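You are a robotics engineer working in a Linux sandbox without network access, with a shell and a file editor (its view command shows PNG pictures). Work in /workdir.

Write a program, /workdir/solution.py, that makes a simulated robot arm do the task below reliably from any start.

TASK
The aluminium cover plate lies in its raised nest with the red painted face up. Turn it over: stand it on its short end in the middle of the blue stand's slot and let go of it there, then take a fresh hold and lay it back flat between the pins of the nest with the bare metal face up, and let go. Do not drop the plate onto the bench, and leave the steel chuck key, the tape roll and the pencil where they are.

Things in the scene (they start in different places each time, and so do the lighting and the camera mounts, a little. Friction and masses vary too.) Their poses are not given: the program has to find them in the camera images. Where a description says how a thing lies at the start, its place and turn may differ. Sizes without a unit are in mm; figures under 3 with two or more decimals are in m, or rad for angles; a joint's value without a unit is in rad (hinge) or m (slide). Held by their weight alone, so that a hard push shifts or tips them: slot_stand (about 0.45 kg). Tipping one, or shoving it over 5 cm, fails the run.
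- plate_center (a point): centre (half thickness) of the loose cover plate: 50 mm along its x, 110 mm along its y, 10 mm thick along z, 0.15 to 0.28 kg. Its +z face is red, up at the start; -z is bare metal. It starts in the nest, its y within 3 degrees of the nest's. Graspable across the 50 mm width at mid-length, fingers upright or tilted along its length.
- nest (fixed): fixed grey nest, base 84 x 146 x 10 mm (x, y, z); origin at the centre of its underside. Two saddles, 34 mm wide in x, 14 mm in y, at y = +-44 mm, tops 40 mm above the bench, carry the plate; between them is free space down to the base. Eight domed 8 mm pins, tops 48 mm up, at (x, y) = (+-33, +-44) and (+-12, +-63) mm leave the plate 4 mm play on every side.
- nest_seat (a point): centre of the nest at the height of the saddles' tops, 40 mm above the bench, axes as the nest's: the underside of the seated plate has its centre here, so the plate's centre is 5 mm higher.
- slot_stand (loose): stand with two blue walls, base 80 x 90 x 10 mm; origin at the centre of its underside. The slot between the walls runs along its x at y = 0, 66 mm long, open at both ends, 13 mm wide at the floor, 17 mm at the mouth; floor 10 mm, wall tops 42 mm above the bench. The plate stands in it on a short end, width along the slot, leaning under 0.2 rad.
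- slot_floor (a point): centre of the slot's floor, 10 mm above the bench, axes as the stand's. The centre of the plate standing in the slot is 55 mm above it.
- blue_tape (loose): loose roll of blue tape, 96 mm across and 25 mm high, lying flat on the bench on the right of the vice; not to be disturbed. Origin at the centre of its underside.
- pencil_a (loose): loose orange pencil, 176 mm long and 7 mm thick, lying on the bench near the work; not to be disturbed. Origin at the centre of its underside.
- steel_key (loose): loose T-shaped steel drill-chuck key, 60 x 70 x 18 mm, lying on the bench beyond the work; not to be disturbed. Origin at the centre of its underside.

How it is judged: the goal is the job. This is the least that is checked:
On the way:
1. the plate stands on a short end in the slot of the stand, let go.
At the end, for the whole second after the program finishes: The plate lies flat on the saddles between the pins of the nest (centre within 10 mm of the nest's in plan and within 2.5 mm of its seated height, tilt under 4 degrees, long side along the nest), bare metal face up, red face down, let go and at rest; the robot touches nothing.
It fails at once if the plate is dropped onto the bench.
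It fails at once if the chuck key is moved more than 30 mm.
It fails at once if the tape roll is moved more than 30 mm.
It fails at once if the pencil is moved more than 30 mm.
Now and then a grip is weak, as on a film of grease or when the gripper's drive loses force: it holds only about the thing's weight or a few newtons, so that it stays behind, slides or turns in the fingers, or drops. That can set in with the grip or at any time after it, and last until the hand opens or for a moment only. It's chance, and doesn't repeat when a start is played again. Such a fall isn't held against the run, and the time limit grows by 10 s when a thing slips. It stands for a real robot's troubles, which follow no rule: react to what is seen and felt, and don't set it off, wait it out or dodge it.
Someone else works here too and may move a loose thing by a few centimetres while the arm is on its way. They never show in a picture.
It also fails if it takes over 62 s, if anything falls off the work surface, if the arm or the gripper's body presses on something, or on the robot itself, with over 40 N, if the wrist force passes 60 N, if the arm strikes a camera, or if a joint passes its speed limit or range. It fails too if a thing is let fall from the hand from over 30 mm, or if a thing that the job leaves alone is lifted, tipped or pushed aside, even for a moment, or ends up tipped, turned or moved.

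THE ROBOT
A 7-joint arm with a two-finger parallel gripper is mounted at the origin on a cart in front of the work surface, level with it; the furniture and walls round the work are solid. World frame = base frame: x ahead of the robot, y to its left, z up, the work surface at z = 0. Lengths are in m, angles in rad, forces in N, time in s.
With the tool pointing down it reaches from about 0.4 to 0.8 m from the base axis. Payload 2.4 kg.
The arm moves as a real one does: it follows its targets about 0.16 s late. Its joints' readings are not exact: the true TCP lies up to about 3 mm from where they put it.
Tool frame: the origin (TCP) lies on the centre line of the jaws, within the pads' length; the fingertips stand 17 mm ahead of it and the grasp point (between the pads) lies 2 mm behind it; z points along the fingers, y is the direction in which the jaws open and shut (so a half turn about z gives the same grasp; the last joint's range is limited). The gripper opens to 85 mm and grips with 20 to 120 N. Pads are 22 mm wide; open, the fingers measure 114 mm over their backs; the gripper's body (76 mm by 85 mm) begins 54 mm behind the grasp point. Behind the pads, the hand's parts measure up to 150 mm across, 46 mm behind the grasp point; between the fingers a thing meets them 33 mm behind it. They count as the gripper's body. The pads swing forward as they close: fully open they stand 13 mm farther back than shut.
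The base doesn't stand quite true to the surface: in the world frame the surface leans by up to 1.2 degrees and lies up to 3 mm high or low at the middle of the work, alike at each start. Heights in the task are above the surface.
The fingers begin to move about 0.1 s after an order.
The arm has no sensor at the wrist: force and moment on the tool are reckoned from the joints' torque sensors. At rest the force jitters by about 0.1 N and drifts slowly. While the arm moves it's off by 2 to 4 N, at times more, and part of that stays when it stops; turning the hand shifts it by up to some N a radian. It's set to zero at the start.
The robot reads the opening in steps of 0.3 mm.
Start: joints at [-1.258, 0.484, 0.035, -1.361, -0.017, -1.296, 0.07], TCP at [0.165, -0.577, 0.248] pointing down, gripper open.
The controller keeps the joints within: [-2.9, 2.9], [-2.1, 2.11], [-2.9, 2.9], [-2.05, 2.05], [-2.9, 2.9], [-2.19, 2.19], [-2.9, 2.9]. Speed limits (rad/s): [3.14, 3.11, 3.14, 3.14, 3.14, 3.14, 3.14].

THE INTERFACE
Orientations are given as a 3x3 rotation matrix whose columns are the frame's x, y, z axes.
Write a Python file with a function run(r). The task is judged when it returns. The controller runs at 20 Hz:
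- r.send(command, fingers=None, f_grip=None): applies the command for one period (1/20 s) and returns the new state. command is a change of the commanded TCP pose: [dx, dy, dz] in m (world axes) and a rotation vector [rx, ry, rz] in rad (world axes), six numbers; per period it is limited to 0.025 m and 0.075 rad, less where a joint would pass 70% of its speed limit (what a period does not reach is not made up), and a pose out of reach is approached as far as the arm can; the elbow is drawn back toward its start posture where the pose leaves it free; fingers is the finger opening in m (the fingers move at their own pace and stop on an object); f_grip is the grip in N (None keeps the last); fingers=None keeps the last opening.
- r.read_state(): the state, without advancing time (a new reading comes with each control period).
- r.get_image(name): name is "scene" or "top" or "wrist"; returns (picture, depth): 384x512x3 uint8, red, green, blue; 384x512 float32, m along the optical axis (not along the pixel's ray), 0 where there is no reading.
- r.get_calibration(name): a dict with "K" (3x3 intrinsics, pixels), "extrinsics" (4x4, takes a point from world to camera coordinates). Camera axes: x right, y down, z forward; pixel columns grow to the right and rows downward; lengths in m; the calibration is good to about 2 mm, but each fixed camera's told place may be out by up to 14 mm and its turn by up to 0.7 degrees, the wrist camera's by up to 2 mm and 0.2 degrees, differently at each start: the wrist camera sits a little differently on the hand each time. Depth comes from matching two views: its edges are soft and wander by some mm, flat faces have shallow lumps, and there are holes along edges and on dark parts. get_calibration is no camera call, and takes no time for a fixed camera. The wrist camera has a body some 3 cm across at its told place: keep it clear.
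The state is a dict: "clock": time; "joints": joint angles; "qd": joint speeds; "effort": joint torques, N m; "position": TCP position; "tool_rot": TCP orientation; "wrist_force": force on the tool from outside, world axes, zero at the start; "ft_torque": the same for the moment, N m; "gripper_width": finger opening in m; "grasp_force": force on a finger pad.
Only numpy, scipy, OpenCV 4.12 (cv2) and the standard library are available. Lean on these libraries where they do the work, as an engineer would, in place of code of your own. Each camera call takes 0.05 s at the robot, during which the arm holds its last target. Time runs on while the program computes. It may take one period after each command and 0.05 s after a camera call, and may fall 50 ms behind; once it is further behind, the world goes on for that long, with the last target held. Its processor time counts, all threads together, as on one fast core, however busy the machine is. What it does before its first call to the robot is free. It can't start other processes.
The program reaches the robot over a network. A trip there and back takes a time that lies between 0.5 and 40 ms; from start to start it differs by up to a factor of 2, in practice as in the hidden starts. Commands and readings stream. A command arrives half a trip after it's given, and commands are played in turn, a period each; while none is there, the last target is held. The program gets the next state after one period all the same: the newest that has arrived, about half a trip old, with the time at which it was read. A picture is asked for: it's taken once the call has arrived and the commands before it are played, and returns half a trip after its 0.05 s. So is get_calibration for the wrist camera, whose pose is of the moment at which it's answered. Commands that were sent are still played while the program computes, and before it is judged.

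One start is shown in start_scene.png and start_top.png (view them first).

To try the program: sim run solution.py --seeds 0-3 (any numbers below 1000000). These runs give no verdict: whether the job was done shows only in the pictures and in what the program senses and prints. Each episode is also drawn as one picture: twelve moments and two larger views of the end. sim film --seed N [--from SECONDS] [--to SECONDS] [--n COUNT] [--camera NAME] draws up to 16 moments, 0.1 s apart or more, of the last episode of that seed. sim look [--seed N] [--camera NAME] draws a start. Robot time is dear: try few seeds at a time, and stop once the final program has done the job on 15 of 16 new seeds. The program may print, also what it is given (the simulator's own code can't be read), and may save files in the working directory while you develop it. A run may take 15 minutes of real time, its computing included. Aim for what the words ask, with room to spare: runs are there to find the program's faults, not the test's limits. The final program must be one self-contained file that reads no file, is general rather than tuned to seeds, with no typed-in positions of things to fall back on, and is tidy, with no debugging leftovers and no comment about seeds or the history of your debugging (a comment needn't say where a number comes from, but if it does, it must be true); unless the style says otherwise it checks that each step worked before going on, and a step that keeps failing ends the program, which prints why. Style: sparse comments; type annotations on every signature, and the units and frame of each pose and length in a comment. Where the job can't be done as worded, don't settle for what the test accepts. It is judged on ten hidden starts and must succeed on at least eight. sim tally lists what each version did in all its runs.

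View /workdir/start_scene.png

View /workdir/start_top.png

```bash
cd /workdir; ls -la; sim --help; sim run --help; sim film --help; sim look --help; python3 -V; nproc
```

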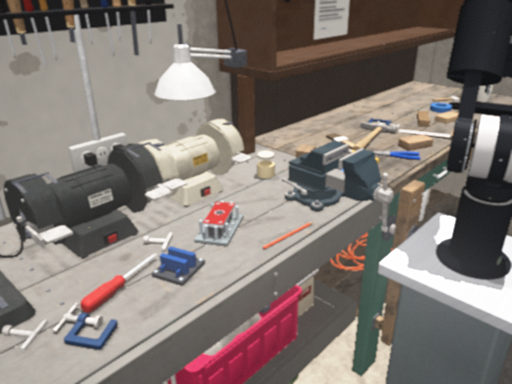

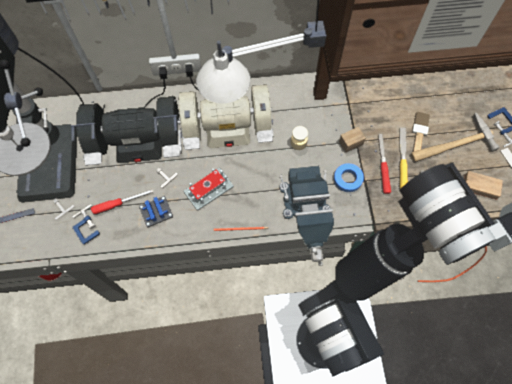

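```text
total 596
drwxr-xr-x  3 agent agent   4096 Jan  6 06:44 .
drwxr-xr-x 23 root  root    4096 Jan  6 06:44 ..
drwxr-xr-x  2 agent agent   4096 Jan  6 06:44 pics
-rw-r--r--  1 agent agent 294331 Jan  1  1970 start_scene.png
-rw-r--r--  1 agent agent 300017 Jan  1  1970 start_top.png
usage: sim [-h] {run,look,film,tally} ...

positional arguments:
  {run,look,film,tally}

options:
  -h, --help            show this help message and exit
usage: sim run [-h] [--seeds SEEDS] [--film] program

positional arguments:
  program

options:
  -h, --help     show this help message and exit
  --seeds SEEDS
  --film
usage: sim film [-h] [--seed SEED] [--from START] [--to STOP] [--n N]
                [--camera CAMERA]

options:
  -h, --help       show this help message and exit
  --seed SEED
  --from START
  --to STOP
  --n N
  --camera CAMERA
usage: sim look [-h] [--seed SEED] [--camera CAMERA]

options:
  -h, --help       show this help message and exit
  --seed SEED
  --camera CAMERA
Python 3.13.15
4
```

```bash
cd /workdir; sim look --seed 1; sim look --seed 2 --camera top;  sim look --seed 2 --camera wrist; ls pics; sim tally; python3 -c "import matplotlib; print(matplotlib.__version__)"; pip list 2>/dev/null
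```

```text
picture: /workdir/pics/look_1.png
picture: /workdir/pics/look_2.png
picture: /workdir/pics/look_3.png
look_1.png
look_2.png
look_3.png
no runs yet
Traceback (most recent call last):
  File "<string>", line 1, in <module>
    import matplotlib; print(matplotlib.__version__)
    ^^^^^^^^^^^^^^^^^
ModuleNotFoundError: No module named 'matplotlib'
```

View /workdir/pics/look_1.png

View /workdir/pics/look_2.png

View /workdir/pics/look_3.png

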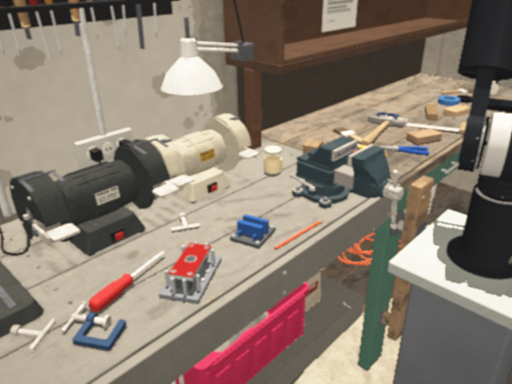

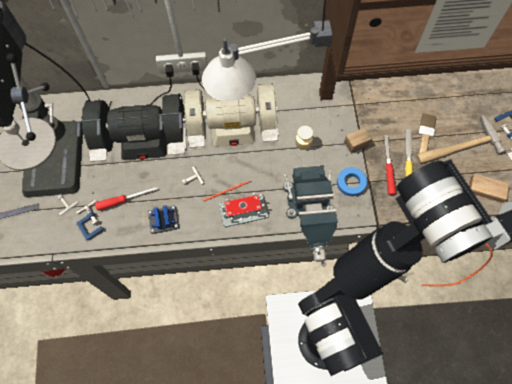

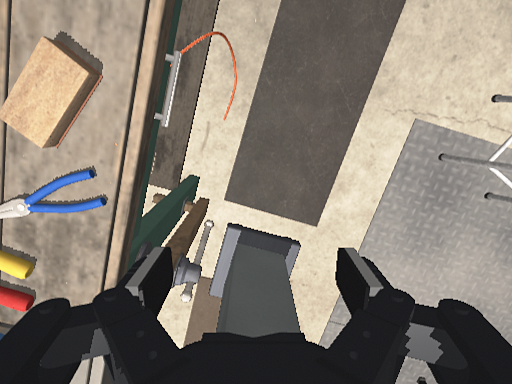

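```bash
cd /workdir; mkdir -p dev data; cat > dev/p0.py <<'E'
import numpy as np, pickle, time, os
def run(r):
    d={}
    d['s']=r.read_state()
    for n in ('scene','top','wrist'):
        d[n]=r.get_image(n)+(r.get_calibration(n),)
    print(d['s'])
    for n in ('scene','top','wrist'): print(n,d[n][2])
    pickle.dump(d,open('/workdir/data/p0_%d.pkl'%(time.time()*1000),'wb'))
E
sim run dev/p0.py --seeds 0-7 | cut -c1-260 | head -150; ls data
```

```text
seed 0: ran (1.46 s)
  peaks (forces smoothed over 0.04 s; joint_speed as a share of its limit): {'wrist_N': 0.02, 'joint_speed': 0.0}
  printed:
    {'clock': 0.0, 'joints': array([-1.25829148,  0.48551579,  0.0353754 , -1.36186307, -0.01700856,
           -1.29651442,  0.07010515]), 'qd': array([-0.00178046, -0.00077319, -0.00163417, -0.00014391,  0.00090687,
            0.0029618 ,  0.00047833]), 'effort': array([-1.80596092e-01, -3.48907032e+01, -1.57662418e+00,  1.42945509e+01,
           -6.33179666e-01,  1.73162790e-02,  9.60414897e-03]), 'position': array([ 0.16507404, -0.57643285,  0.24730712]), 'tool_rot': array([[ 2.75335568e-01, -9.61348023e-01, -5.50385896e-04],
           [-9.61346082e-01, -2.75336118e-01,  1.93191858e-03],
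           [-2.00878722e-03, -2.81457420e-06, -9.99997982e-01]]), 'wrist_force': array([0., 0., 0.]), 'ft_torque': array([-0.00387353, -0.00250554, -0.0058264 ]), 'grasp_force': 0.0, 'gripper_width': 0.085492}
    scene {'K': array([[442.98924523,   0.        , 268.07071531],
           [  0.        , 442.98924523, 190.56812638],
           [  0.        ,   0.        ,   1.        ]]), 'extrinsics': array([[-0.76131853, -0.64761984, -0.03134705,  0.43675158],
           [-0.28628952,  0.37914362, -0.8799366 ,  0.1299749 ],
           [ 0.58174944, -0.66093771, -0.47405584,  1.00200785],
           [ 0.        ,  0.        ,  0.        ,  1.        ]])}
    top {'K': array([[497.11532384,   0.        , 257.67757711],
           [  0.        , 497.11532384, 188.59570331],
           [  0.        ,   0.        ,   1.        ]]), 'extrinsics': array([[-0.0692738 , -0.99755119, -0.00963122,  0.19753972],
           [-0.91219205,  0.06724869, -0.40420697,  0.47165196],
           [ 0.40386483, -0.01921543, -0.91461684,  1.43112743],
           [ 0.        ,  0.        ,  0.        ,  1.        ]])}
    wrist {'K': array([[278.958129  ,   0.        , 254.66692438],
           [  0.        , 278.958129  , 196.97980572],
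           [  0.        ,   0.        ,   1.        ]]), 'extrinsics': array([[-9.61285875e-01, -2.75552450e-01, -5.60001479e-04,
            -3.01013140e-04],
           [-2.64195917e-01,  9.21086489e-01,  2.86007338e-01,
             5.39756266e-01],
           [-7.82942127e-02,  2.75082764e-01, -9.58227264e-01,
             5.49984592e-01],
           [ 0.00000000e+00,  0.00000000e+00,  0.00000000e+00,
             1.00000000e+00]])}
seed 1: ran (1.45 s)
  peaks (forces smoothed over 0.04 s; joint_speed as a share of its limit): {'wrist_N': 0.02, 'joint_speed': 0.0}
  printed:
    {'clock': 0.0, 'joints': array([-1.25828815,  0.48551885,  0.03537076, -1.36186638, -0.01700762,
           -1.29650561,  0.07009857]), 'qd': array([-0.00152636, -0.00012786,  0.00168114,  0.00135936,  0.00112499,
            0.00164279,  0.00097617]), 'effort': array([-1.79197144e-01, -3.48802937e+01, -1.57161996e+00,  1.43069422e+01,
           -6.23907016e-01,  2.13142560e-02,  9.44116421e-03]), 'position': array([ 0.16507415, -0.57643371,  0.24730416]), 'tool_rot': array([[ 2.75340950e-01, -9.61346482e-01, -5.50643525e-04],
           [-9.61344546e-01, -2.75341500e-01,  1.92930872e-03],
           [-2.00634917e-03, -1.85954715e-06, -9.99997987e-01]]), 'wrist_force': array([0., 0., 0.]), 'ft_torque': array([ 0.00574955, -0.0131547 ,  0.00389195]), 'grasp_force': 0.0, 'gripper_width': 0.085492}
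    scene {'K': array([[442.98924523,   0.        , 268.07071531],
           [  0.        , 442.98924523, 190.56812638],
           [  0.        ,   0.        ,   1.        ]]), 'extrinsics': array([[-0.73273873, -0.68033862, -0.01527449,  0.49090803],
           [-0.31131397,  0.35508185, -0.88147631,  0.14165252],
           [ 0.60512607, -0.64113668, -0.47198114,  0.98719612],
           [ 0.        ,  0.        ,  0.        ,  1.        ]])}
    top {'K': array([[497.11532384,   0.        , 257.67757711],
           [  0.        , 497.11532384, 188.59570331],
           [  0.        ,   0.        ,   1.        ]]), 'extrinsics': array([[-0.1052127 , -0.99407014, -0.02747461,  0.20997722],
           [-0.91617206,  0.10763808, -0.38606062,  0.42340267],
           [ 0.38672864, -0.01544701, -0.92206418,  1.43302117],
           [ 0.        ,  0.        ,  0.        ,  1.        ]])}
    wrist {'K': array([[278.958129  ,   0.        , 254.66692438],
           [  0.        , 278.958129  , 196.97980572],
           [  0.        ,   0.        ,   1.        ]]), 'extrinsics': array([[-9.61285751e-01, -2.75552883e-01, -5.60172387e-04,
            -3.00942933e-04],
           [-2.64196358e-01,  9.21086282e-01,  2.86007599e-01,
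             5.39755780e-01],
           [-7.82942513e-02,  2.75083025e-01, -9.58227186e-01,
             5.49985951e-01],
           [ 0.00000000e+00,  0.00000000e+00,  0.00000000e+00,
             1.00000000e+00]])}
seed 2: ran (1.46 s)
  peaks (forces smoothed over 0.04 s; joint_speed as a share of its limit): {'wrist_N': 0.02, 'joint_speed': 0.0}
  printed:
    {'clock': 0.0, 'joints': array([-1.25828367,  0.48551896,  0.0353729 , -1.36186338, -0.01701124,
           -1.29650294,  0.07010079]), 'qd': array([ 0.00104046,  0.00056546,  0.00084633, -0.00141075,  0.00091048,
            0.00075614,  0.00043902]), 'effort': array([-1.80783883e-01, -3.48898485e+01, -1.58717778e+00,  1.42944374e+01,
           -6.30327872e-01,  1.80227569e-02, -1.65537014e-03]), 'position': array([ 0.16507759, -0.57643509,  0.24730533]), 'tool_rot': array([[ 2.75345845e-01, -9.61345080e-01, -5.51092818e-04],
           [-9.61343156e-01, -2.75346396e-01,  1.92319451e-03],
           [-2.00059500e-03,  2.45691935e-07, -9.99997999e-01]]), 'wrist_force': array([0., 0., 0.]), 'ft_torque': array([ 0.001448  ,  0.00755433, -0.00411437]), 'grasp_force': 0.0, 'gripper_width': 0.085492}
    scene {'K': array([[442.98924523,   0.        , 268.07071531],
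           [  0.        , 442.98924523, 190.56812638],
           [  0.        ,   0.        ,   1.        ]]), 'extrinsics': array([[-0.74032874, -0.67217642, -0.00960259,  0.44889354],
           [-0.31544863,  0.35997529, -0.87801478,  0.13592982],
           [ 0.59363753, -0.64699045, -0.47853719,  1.00336572],
           [ 0.        ,  0.        ,  0.        ,  1.        ]])}
    top {'K': array([[497.11532384,   0.        , 257.67757711],
           [  0.        , 497.11532384, 188.59570331],
           [  0.        ,   0.        ,   1.        ]]), 'extrinsics': array([[-0.08966318, -0.99559801, -0.02729677,  0.20092853],
           [-0.91145609,  0.09307242, -0.40073099,  0.45875568],
           [ 0.40150756, -0.01105101, -0.91578904,  1.46204145],
           [ 0.        ,  0.        ,  0.        ,  1.        ]])}
    wrist {'K': array([[278.958129  ,   0.        , 254.66692438],
           [  0.        , 278.958129  , 196.97980572],
           [  0.        ,   0.        ,   1.        ]]), 'extrinsics': array([[-9.61285751e-01, -2.75552883e-01, -5.60172387e-04,
            -2.95477596e-04],
           [-2.64196358e-01,  9.21086282e-01,  2.86007599e-01,
             5.39755131e-01],
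           [-7.82942513e-02,  2.75083025e-01, -9.58227186e-01,
             5.49984573e-01],
           [ 0.00000000e+00,  0.00000000e+00,  0.00000000e+00,
             1.00000000e+00]])}
seed 3: ran (1.45 s)
  peaks (forces smoothed over 0.04 s; joint_speed as a share of its limit): {'wrist_N': 0.02, 'joint_speed': 0.0}
  printed:
    {'clock': 0.0, 'joints': array([-1.2582869 ,  0.48551836,  0.03536957, -1.36186376, -0.01700314,
           -1.29650737,  0.07010184]), 'qd': array([ 1.33408584e-04,  9.08418315e-04, -5.37964149e-04, -1.00615733e-03,
            6.86009799e-05, -7.33520290e-04,  2.12409017e-04]), 'effort': array([-1.70215528e-01, -3.48854032e+01, -1.58174309e+00,  1.42849308e+01,
           -6.30598500e-01,  2.40646914e-02,  1.16136712e-02]), 'position': array([ 0.16507558, -0.57643365,  0.24730533]), 'tool_rot': array([[ 2.75336797e-01, -9.61347673e-01, -5.46681772e-04],
           [-9.61345737e-01, -2.75337340e-01,  1.92932751e-03],
           [-2.00527641e-03, -5.66466429e-06, -9.99997989e-01]]), 'wrist_force': array([0., 0., 0.]), 'ft_torque': array([-0.00382657, -0.00531963, -0.00813464]), 'grasp_force': 0.0, 'gripper_width': 0.085492}
    scene {'K': array([[442.98924523,   0.        , 268.07071531],
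           [  0.        , 442.98924523, 190.56812638],
           [  0.        ,   0.        ,   1.        ]]), 'extrinsics': array([[-0.72770762, -0.68574505,  0.01397625,  0.46766315],
           [-0.32863843,  0.33071835, -0.88465935,  0.16739319],
           [ 0.60202857, -0.64836648, -0.46602844,  1.00261232],
           [ 0.        ,  0.        ,  0.        ,  1.        ]])}
    top {'K': array([[497.11532384,   0.        , 257.67757711],
           [  0.        , 497.11532384, 188.59570331],
           [  0.        ,   0.        ,   1.        ]]), 'extrinsics': array([[-0.06271438, -0.99799484, -0.0085562 ,  0.17776016],
           [-0.91834254,  0.06106161, -0.3910479 ,  0.45895563],
           [ 0.39078624, -0.0166668 , -0.92033056,  1.45650585],
           [ 0.        ,  0.        ,  0.        ,  1.        ]])}
    wrist {'K': array([[278.958129  ,   0.        , 254.66692438],
           [  0.        , 278.958129  , 196.97980572],
           [  0.        ,   0.        ,   1.        ]]), 'extrinsics': array([[-9.61285751e-01, -2.75552883e-01, -5.60172387e-04,
            -2.99067394e-04],
           [-2.64196358e-01,  9.21086282e-01,  2.86007599e-01,
             5.39755495e-01],
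           [-7.82942513e-02,  2.75083025e-01, -9.58227186e-01,
             5.49985745e-01],
           [ 0.00000000e+00,  0.00000000e+00,  0.00000000e+00,
             1.00000000e+00]])}
seed 4: ran (1.46 s)
  peaks (forces smoothed over 0.04 s; joint_speed as a share of its limit): {'wrist_N': 0.02, 'joint_speed': 0.0}
  printed:
    {'clock': 0.0, 'joints': array([-1.25828737,  0.48551899,  0.03537196, -1.36186109, -0.01700692,
           -1.29650759,  0.07009462]), 'qd': array([-5.45183798e-04, -8.25184412e-04, -9.92799973e-04,  2.65909239e-04,
            7.35059558e-04, -2.43026373e-05,  2.07903549e-04]), 'effort': array([-1.77048253e-01, -3.48982729e+01, -1.58554706e+00,  1.42963463e+01,
           -6.35333911e-01,  3.17266507e-02, -4.17706999e-03]), 'position': array([ 0.16507592, -0.57643489,  0.24730606]), 'tool_rot': array([[ 2.75346265e-01, -9.61344961e-01, -5.48421012e-04],
           [-9.61343030e-01, -2.75346811e-01,  1.92672050e-03],
           [-2.00324902e-03, -3.29457729e-06, -9.99997993e-01]]), 'wrist_force': array([0., 0., 0.]), 'ft_torque': array([ 0.01510941, -0.01085221,  0.01622578]), 'grasp_force': 0.0, 'gripper_width': 0.085492}
    scene {'K': array([[442.98924523,   0.        , 268.07071531],
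           [  0.        , 442.98924523, 190.56812638],
           [  0.        ,   0.        ,   1.        ]]), 'extrinsics': array([[-0.74063506, -0.67190118,  0.00291884,  0.46865067],
           [-0.32643048,  0.35601974, -0.87561012,  0.15423667],
           [ 0.58728431, -0.64946035, -0.48300972,  1.02176084],
           [ 0.        ,  0.        ,  0.        ,  1.        ]])}
    top {'K': array([[497.11532384,   0.        , 257.67757711],
           [  0.        , 497.11532384, 188.59570331],
           [  0.        ,   0.        ,   1.        ]]), 'extrinsics': array([[-0.11515995, -0.99305792, -0.02396155,  0.20053894],
           [-0.90735537,  0.11497766, -0.40433447,  0.45154832],
           [ 0.40428259, -0.0248215 , -0.91429726,  1.41775296],
           [ 0.        ,  0.        ,  0.        ,  1.        ]])}
    wrist {'K': array([[278.958129  ,   0.        , 254.66692438],
           [  0.        , 278.958129  , 196.97980572],
           [  0.        ,   0.        ,   1.        ]]), 'extrinsics': array([[-9.61285751e-01, -2.75552883e-01, -5.60172387e-04,
            -3.02892900e-04],
           [-2.64196358e-01,  9.21086282e-01,  2.86007599e-01,
p0_1799217918582.pkl
p0_1799217918703.pkl
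p0_1799217919341.pkl
p0_1799217920363.pkl
p0_1799217926176.pkl
p0_1799217926221.pkl
p0_1799217926339.pkl
p0_1799217928246.pkl
```

```bash
cd /workdir; cat > dev/v0.py <<'E'
import numpy as np, pickle, glob, cv2
np.set_printoptions(precision=4,suppress=True)
def cloud(dep,cal):
    K=cal['K'];T=np.linalg.inv(cal['extrinsics'])
    v,u=np.indices(dep.shape)
    P=np.stack([(u-K[0,2])/K[0,0]*dep,(v-K[1,2])/K[1,1]*dep,dep],-1)
    return P@T[:3,:3].T+T[:3,3]
ims=[]
for f in sorted(glob.glob('data/p0_*')):
    d=pickle.load(open(f,'rb'))
    im,dep,cal=d['top']
    # ortho at z=0.03
    xs=np.linspace(0.85,0.3,330);ys=np.linspace(0.6,-0.2,480)
    X,Y=np.meshgrid(xs,ys,indexing='ij')
    P=np.stack([X,Y,0*X+0.03,0*X+1],-1)@cal['extrinsics'].T
    uv=P[...,:3]@cal['K'].T; uv=(uv[...,:2]/uv[...,2:]).astype(np.float32)
    o=cv2.remap(im,uv[...,0],uv[...,1],cv2.INTER_CUBIC)
    for x in np.arange(0.3,0.86,0.1):
        cv2.putText(o,'%.1f'%x,(0,int((0.85-x)*600)),0,0.4,(255,255,0))
    for y in np.arange(-0.2,0.61,0.1):
        cv2.putText(o,'|%.1f'%y,(int((0.6-y)*600),10),0,0.4,(255,255,0))
    ims.append(o)
cv2.imwrite('pics/a.png',np.vstack([np.hstack(ims[i:i+2]) for i in range(0,8,2)])[...,::-1])
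s=d['s'];T=np.eye(4);T[:3,:3]=s['tool_rot'];T[:3,3]=s['position']
print(np.linalg.inv(T)@np.linalg.inv(d['wrist'][2]['extrinsics']))
for n in('top','scene'): print(np.linalg.inv(d[n][2]['extrinsics'])[:3,3])
# height map
H=np.full((500,700),-0.1)
for n in('top','scene'):
    P=cloud(d[n][1],d[n][2])[d[n][1]>0]
    i=((1.2-P[:,0])/0.003).astype(int);j=((1.0-P[:,1])/0.003).astype(int)
    k=(i>=0)&(i<500)&(j>=0)&(j<700)
    np.maximum.at(H,(i[k],j[k]),P[k,2])
H=cv2.dilate(H,np.ones((2,2)))
o=cv2.applyColorMap((np.clip((H+0.1)/0.7,0,1)*255).astype(np.uint8),cv2.COLORMAP_TURBO)
o=cv2.resize(o,None,fx=2,fy=2)
for x in np.arange(-0.2,1.2,0.1): cv2.putText(o,'_%.1f'%x,(0,int((1.2-x)/0.0015)),0,0.4,(255,255,255))
for y in np.arange(-1,1.01,0.1): cv2.putText(o,'|%.1f'%y,(int((1-y)/0.0015),10),0,0.4,(255,255,255))
for k,z in enumerate(np.arange(0,0.61,0.05)):
    c=cv2.applyColorMap(np.uint8([[ (z+0.1)/0.7*255]]),cv2.COLORMAP_TURBO)[0,0]
    cv2.putText(o,'%.2f'%z,(60+k*50,980),0,0.5,tuple(map(int,c)),2)
cv2.imwrite('pics/b.png',o)
E
python3 dev/v0.py
```

View /workdir/pics/a.png

View /workdir/pics/b.png

```text
[[ 0.0002 -0.9588 -0.2841  0.0747]
 [ 1.      0.0004 -0.0005  0.0003]
 [ 0.0006 -0.2841  0.9588 -0.1255]
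 [ 0.      0.      0.      1.    ]]
[-0.1449  0.19    1.4894]
[-0.2293  0.9092  0.5952]
```

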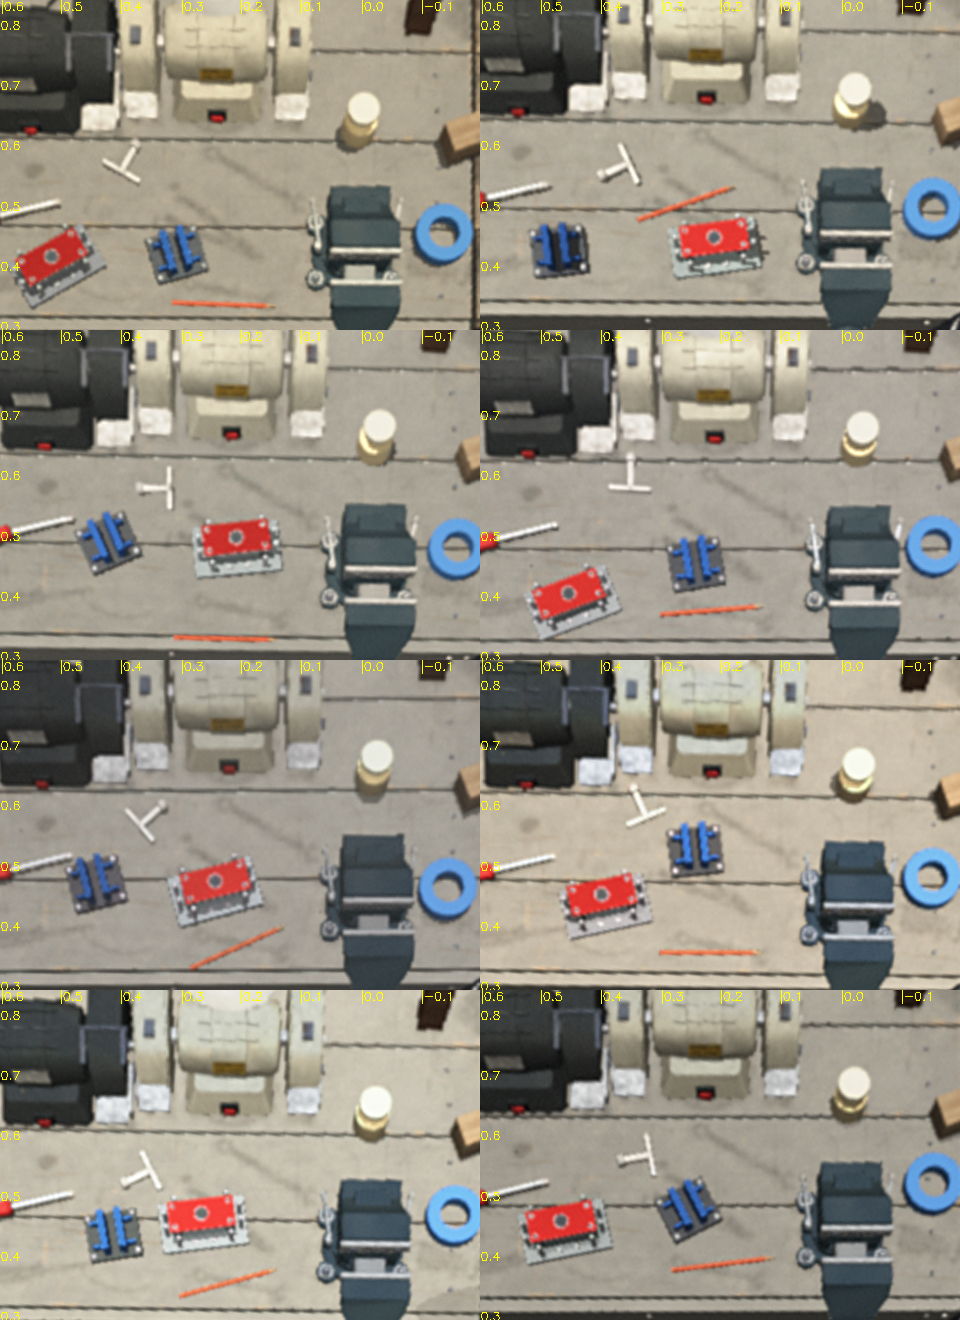

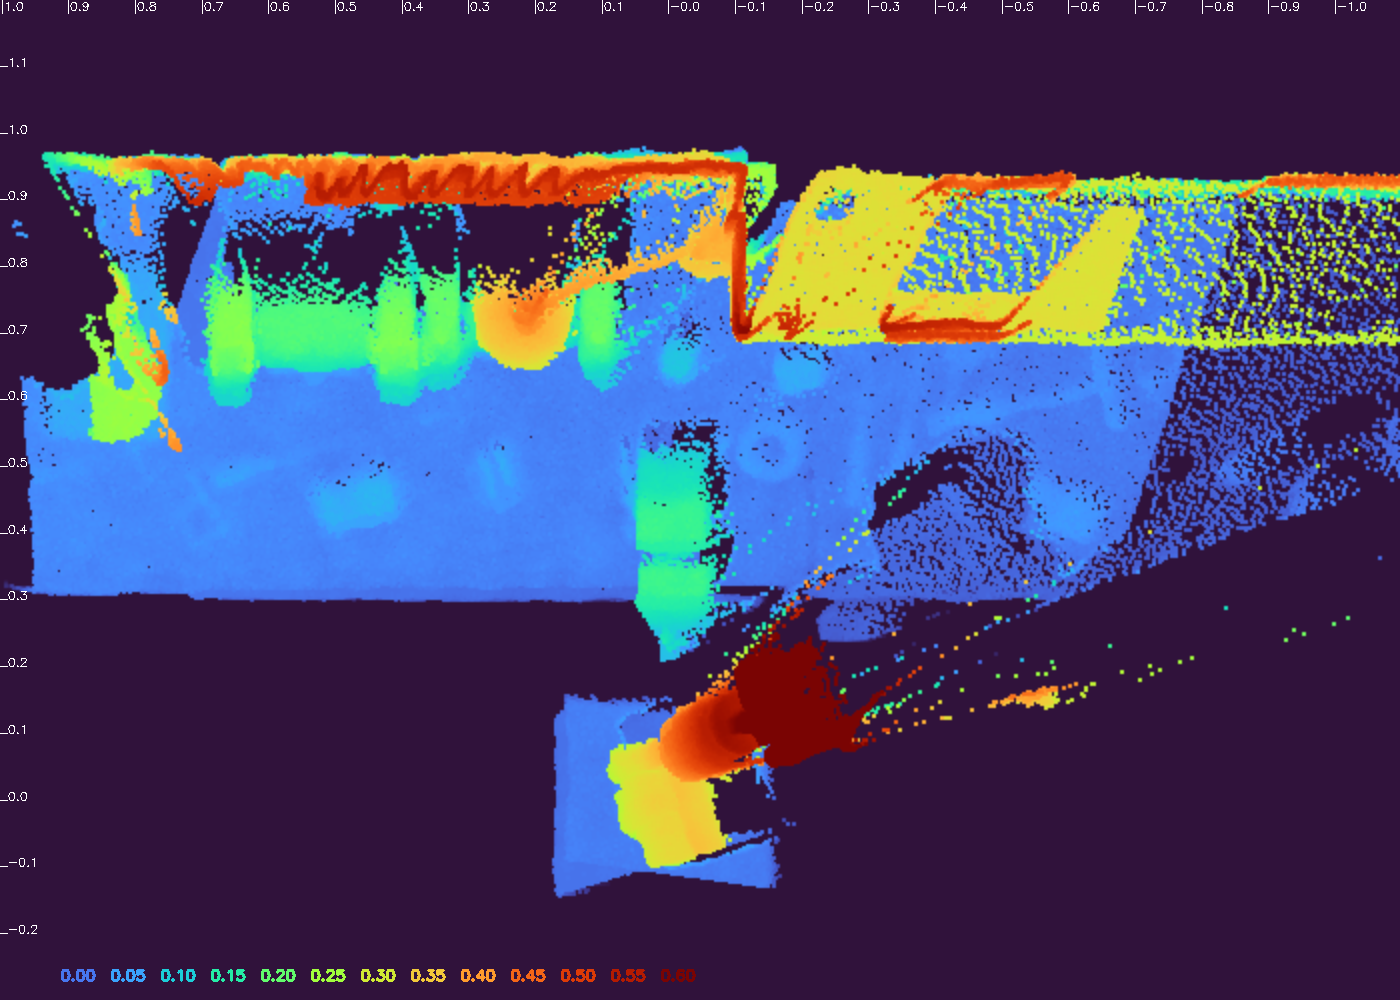

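```bash
cd /workdir; cat > dev/v1.py <<'E'
import numpy as np, pickle, glob, cv2
np.set_printoptions(precision=4,suppress=True)
def cloud(dep,cal):
    K=cal['K'];T=np.linalg.inv(cal['extrinsics'])
    v,u=np.indices(dep.shape)
    P=np.stack([(u-K[0,2])/K[0,0]*dep,(v-K[1,2])/K[1,1]*dep,dep],-1)
    return P@T[:3,:3].T+T[:3,3]
for f in sorted(glob.glob('data/p0_*')):
    d=pickle.load(open(f,'rb'))
    im,dep,cal=d['top'];P=cloud(dep,cal)
    h=cv2.cvtColor(im,cv2.COLOR_RGB2HSV).astype(int)
    print(f,cal['extrinsics'][0,3])
    for nm,m in (('red',((h[...,0]<6)|(h[...,0]>172))&(h[...,1]>130)&(h[...,2]>80)),('blue',(abs(h[...,0]-110)<10)&(h[...,1]>120)&(h[...,2]>60))):
        n,l,st,_=cv2.connectedComponentsWithStats(cv2.morphologyEx(m.astype(np.uint8),cv2.MORPH_CLOSE,np.ones((5,5))))
        for i in range(1,n):
            k=(l==i)&m&(dep>0)
            if k.sum()<40: continue
            p=P[k]
            if np.median(p[:,2])<-0.05 or abs(np.median(p[:,1])-0.3)>0.6: continue
            print('  ',nm,k.sum(),np.median(p,0),np.round(cv2.minAreaRect(p[:,:2].astype(np.float32))[1],3),np.median(h[k],0))
E
python3 dev/v1.py
```

```text
data/p0_1799217918582.pkl 0.2099772236136381
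   red 246 [ 0.4807 -0.2691 -0.0036] [0.028 0.12 ] [  1.  185.5 216. ]
   red 272 [0.4825 0.6586 0.0197] [0.031 0.1  ] [  1. 186. 223.]
   red 462 [0.4139 0.5116 0.0478] [0.061 0.114] [  1. 203. 189.]
   blue 495 [ 0.47   -0.1438  0.009 ] [0.091 0.099] [104. 136. 216.]
   blue 217 [0.4335 0.3049 0.0221] [0.074 0.069] [108. 167. 165.]
data/p0_1799217918703.pkl 0.2009285269383783
   red 230 [ 0.4983 -0.2831  0.0213] [0.039 0.184] [  1. 181. 229.]
   red 247 [0.5012 0.6409 0.0389] [0.034 0.099] [  1. 181. 230.]
   red 437 [0.4395 0.2092 0.0586] [0.063 0.114] [  1. 198. 232.]
   blue 483 [ 0.5005 -0.155   0.0298] [0.093 0.097] [105. 140. 229.]
   blue 205 [0.4332 0.4639 0.046 ] [0.071 0.068] [109. 173. 148.]
data/p0_1799217919341.pkl 0.19753972432313785
   red 237 [ 0.4928 -0.2922  0.0109] [0.03  0.114] [  1. 181. 221.]
   red 407 [0.4943 0.2056 0.0496] [0.065 0.111] [  1. 200. 201.]
   red 259 [0.502  0.6328 0.0278] [0.032 0.103] [  1. 181. 223.]
   blue 494 [ 0.4885 -0.1649  0.0196] [0.092 0.104] [105. 141. 227.]
   blue 221 [0.4993 0.421  0.0362] [0.067 0.07 ] [109. 172. 176.]
data/p0_1799217920363.pkl 0.17776015572972906
   red 228 [ 0.4912 -0.2996  0.016 ] [0.028 0.114] [  1. 181. 216.]
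   red 250 [0.4893 0.6259 0.0251] [0.036 0.1  ] [  1.  179.5 227. ]
   red 456 [0.3985 0.4483 0.0566] [0.055 0.111] [  1. 198. 221.]
   blue 470 [ 0.4898 -0.1599  0.0261] [0.094 0.1  ] [105.  137.5 232. ]
   blue 214 [0.4638 0.2448 0.0363] [0.074 0.07 ] [109.  173.  181.5]
   blue 79 [0.3977 0.6971 0.0186] [0.064 0.055] [108. 125. 135.]
data/p0_1799217926176.pkl 0.15502938869767882
   red 175 [ 0.5022 -0.2889  0.0189] [0.036 0.247] [  1. 174. 199.]
   red 403 [0.4707 0.2397 0.0507] [0.052 0.111] [  1. 185. 208.]
   red 235 [0.4897 0.6356 0.0254] [0.036 0.104] [  1. 180. 215.]
   blue 460 [ 0.4713 -0.1486  0.0223] [0.096 0.091] [106. 138. 226.]
   blue 79 [0.492  0.428  0.0319] [0.064 0.024] [110. 152. 153.]
   blue 76 [0.48   0.4605 0.0355] [0.064 0.024] [110.  153.  148.5]
   blue 89 [0.4003 0.7126 0.0141] [0.072 0.052] [109. 125. 130.]
data/p0_1799217926221.pkl 0.19240635836591718
   red 230 [ 0.4812 -0.2899  0.0059] [0.029 0.114] [  1. 180. 239.]
   red 429 [0.4495 0.3999 0.0436] [0.062 0.111] [  1. 201. 225.]
   red 238 [0.4925 0.6323 0.0219] [0.031 0.101] [  1. 178. 242.]
   blue 197 [0.544  0.2486 0.0219] [0.078 0.068] [108. 172. 194.]
   blue 421 [ 0.4904 -0.1565  0.0125] [0.094 0.096] [103. 127. 241.]
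data/p0_1799217926339.pkl 0.20053894043493706
   red 232 [ 0.4719 -0.2871 -0.0047] [0.025 0.113] [  1.  178.  238.5]
   red 429 [0.4719 0.2644 0.0365] [0.06  0.109] [  1. 194. 246.]
   red 255 [0.4836 0.6356 0.015 ] [0.033 0.105] [  1. 176. 242.]
   blue 484 [ 0.4837 -0.1649  0.0065] [0.092 0.095] [102. 131. 245.]
   blue 222 [0.4516 0.4106 0.0197] [0.074 0.071] [107. 171. 206.]
   blue 63 [0.3895 0.7007 0.0079] [0.079 0.044] [107. 125. 150.]
data/p0_1799217928246.pkl 0.1999805829772247
   red 238 [ 0.4955 -0.2824  0.0224] [0.026 0.116] [  1. 186. 205.]
   red 480 [0.4507 0.4603 0.0577] [0.073 0.11 ] [  1. 202. 220.]
   red 252 [0.4925 0.6396 0.0359] [0.032 0.105] [  1. 186. 219.]
   blue 469 [ 0.5267 -0.1574  0.0293] [0.09  0.105] [105. 145. 226.]
   blue 217 [0.4888 0.2543 0.0407] [0.063 0.07 ] [109. 177. 165.]
   blue 109 [0.3995 0.7146 0.0255] [0.071 0.054] [108. 126. 125.]
```

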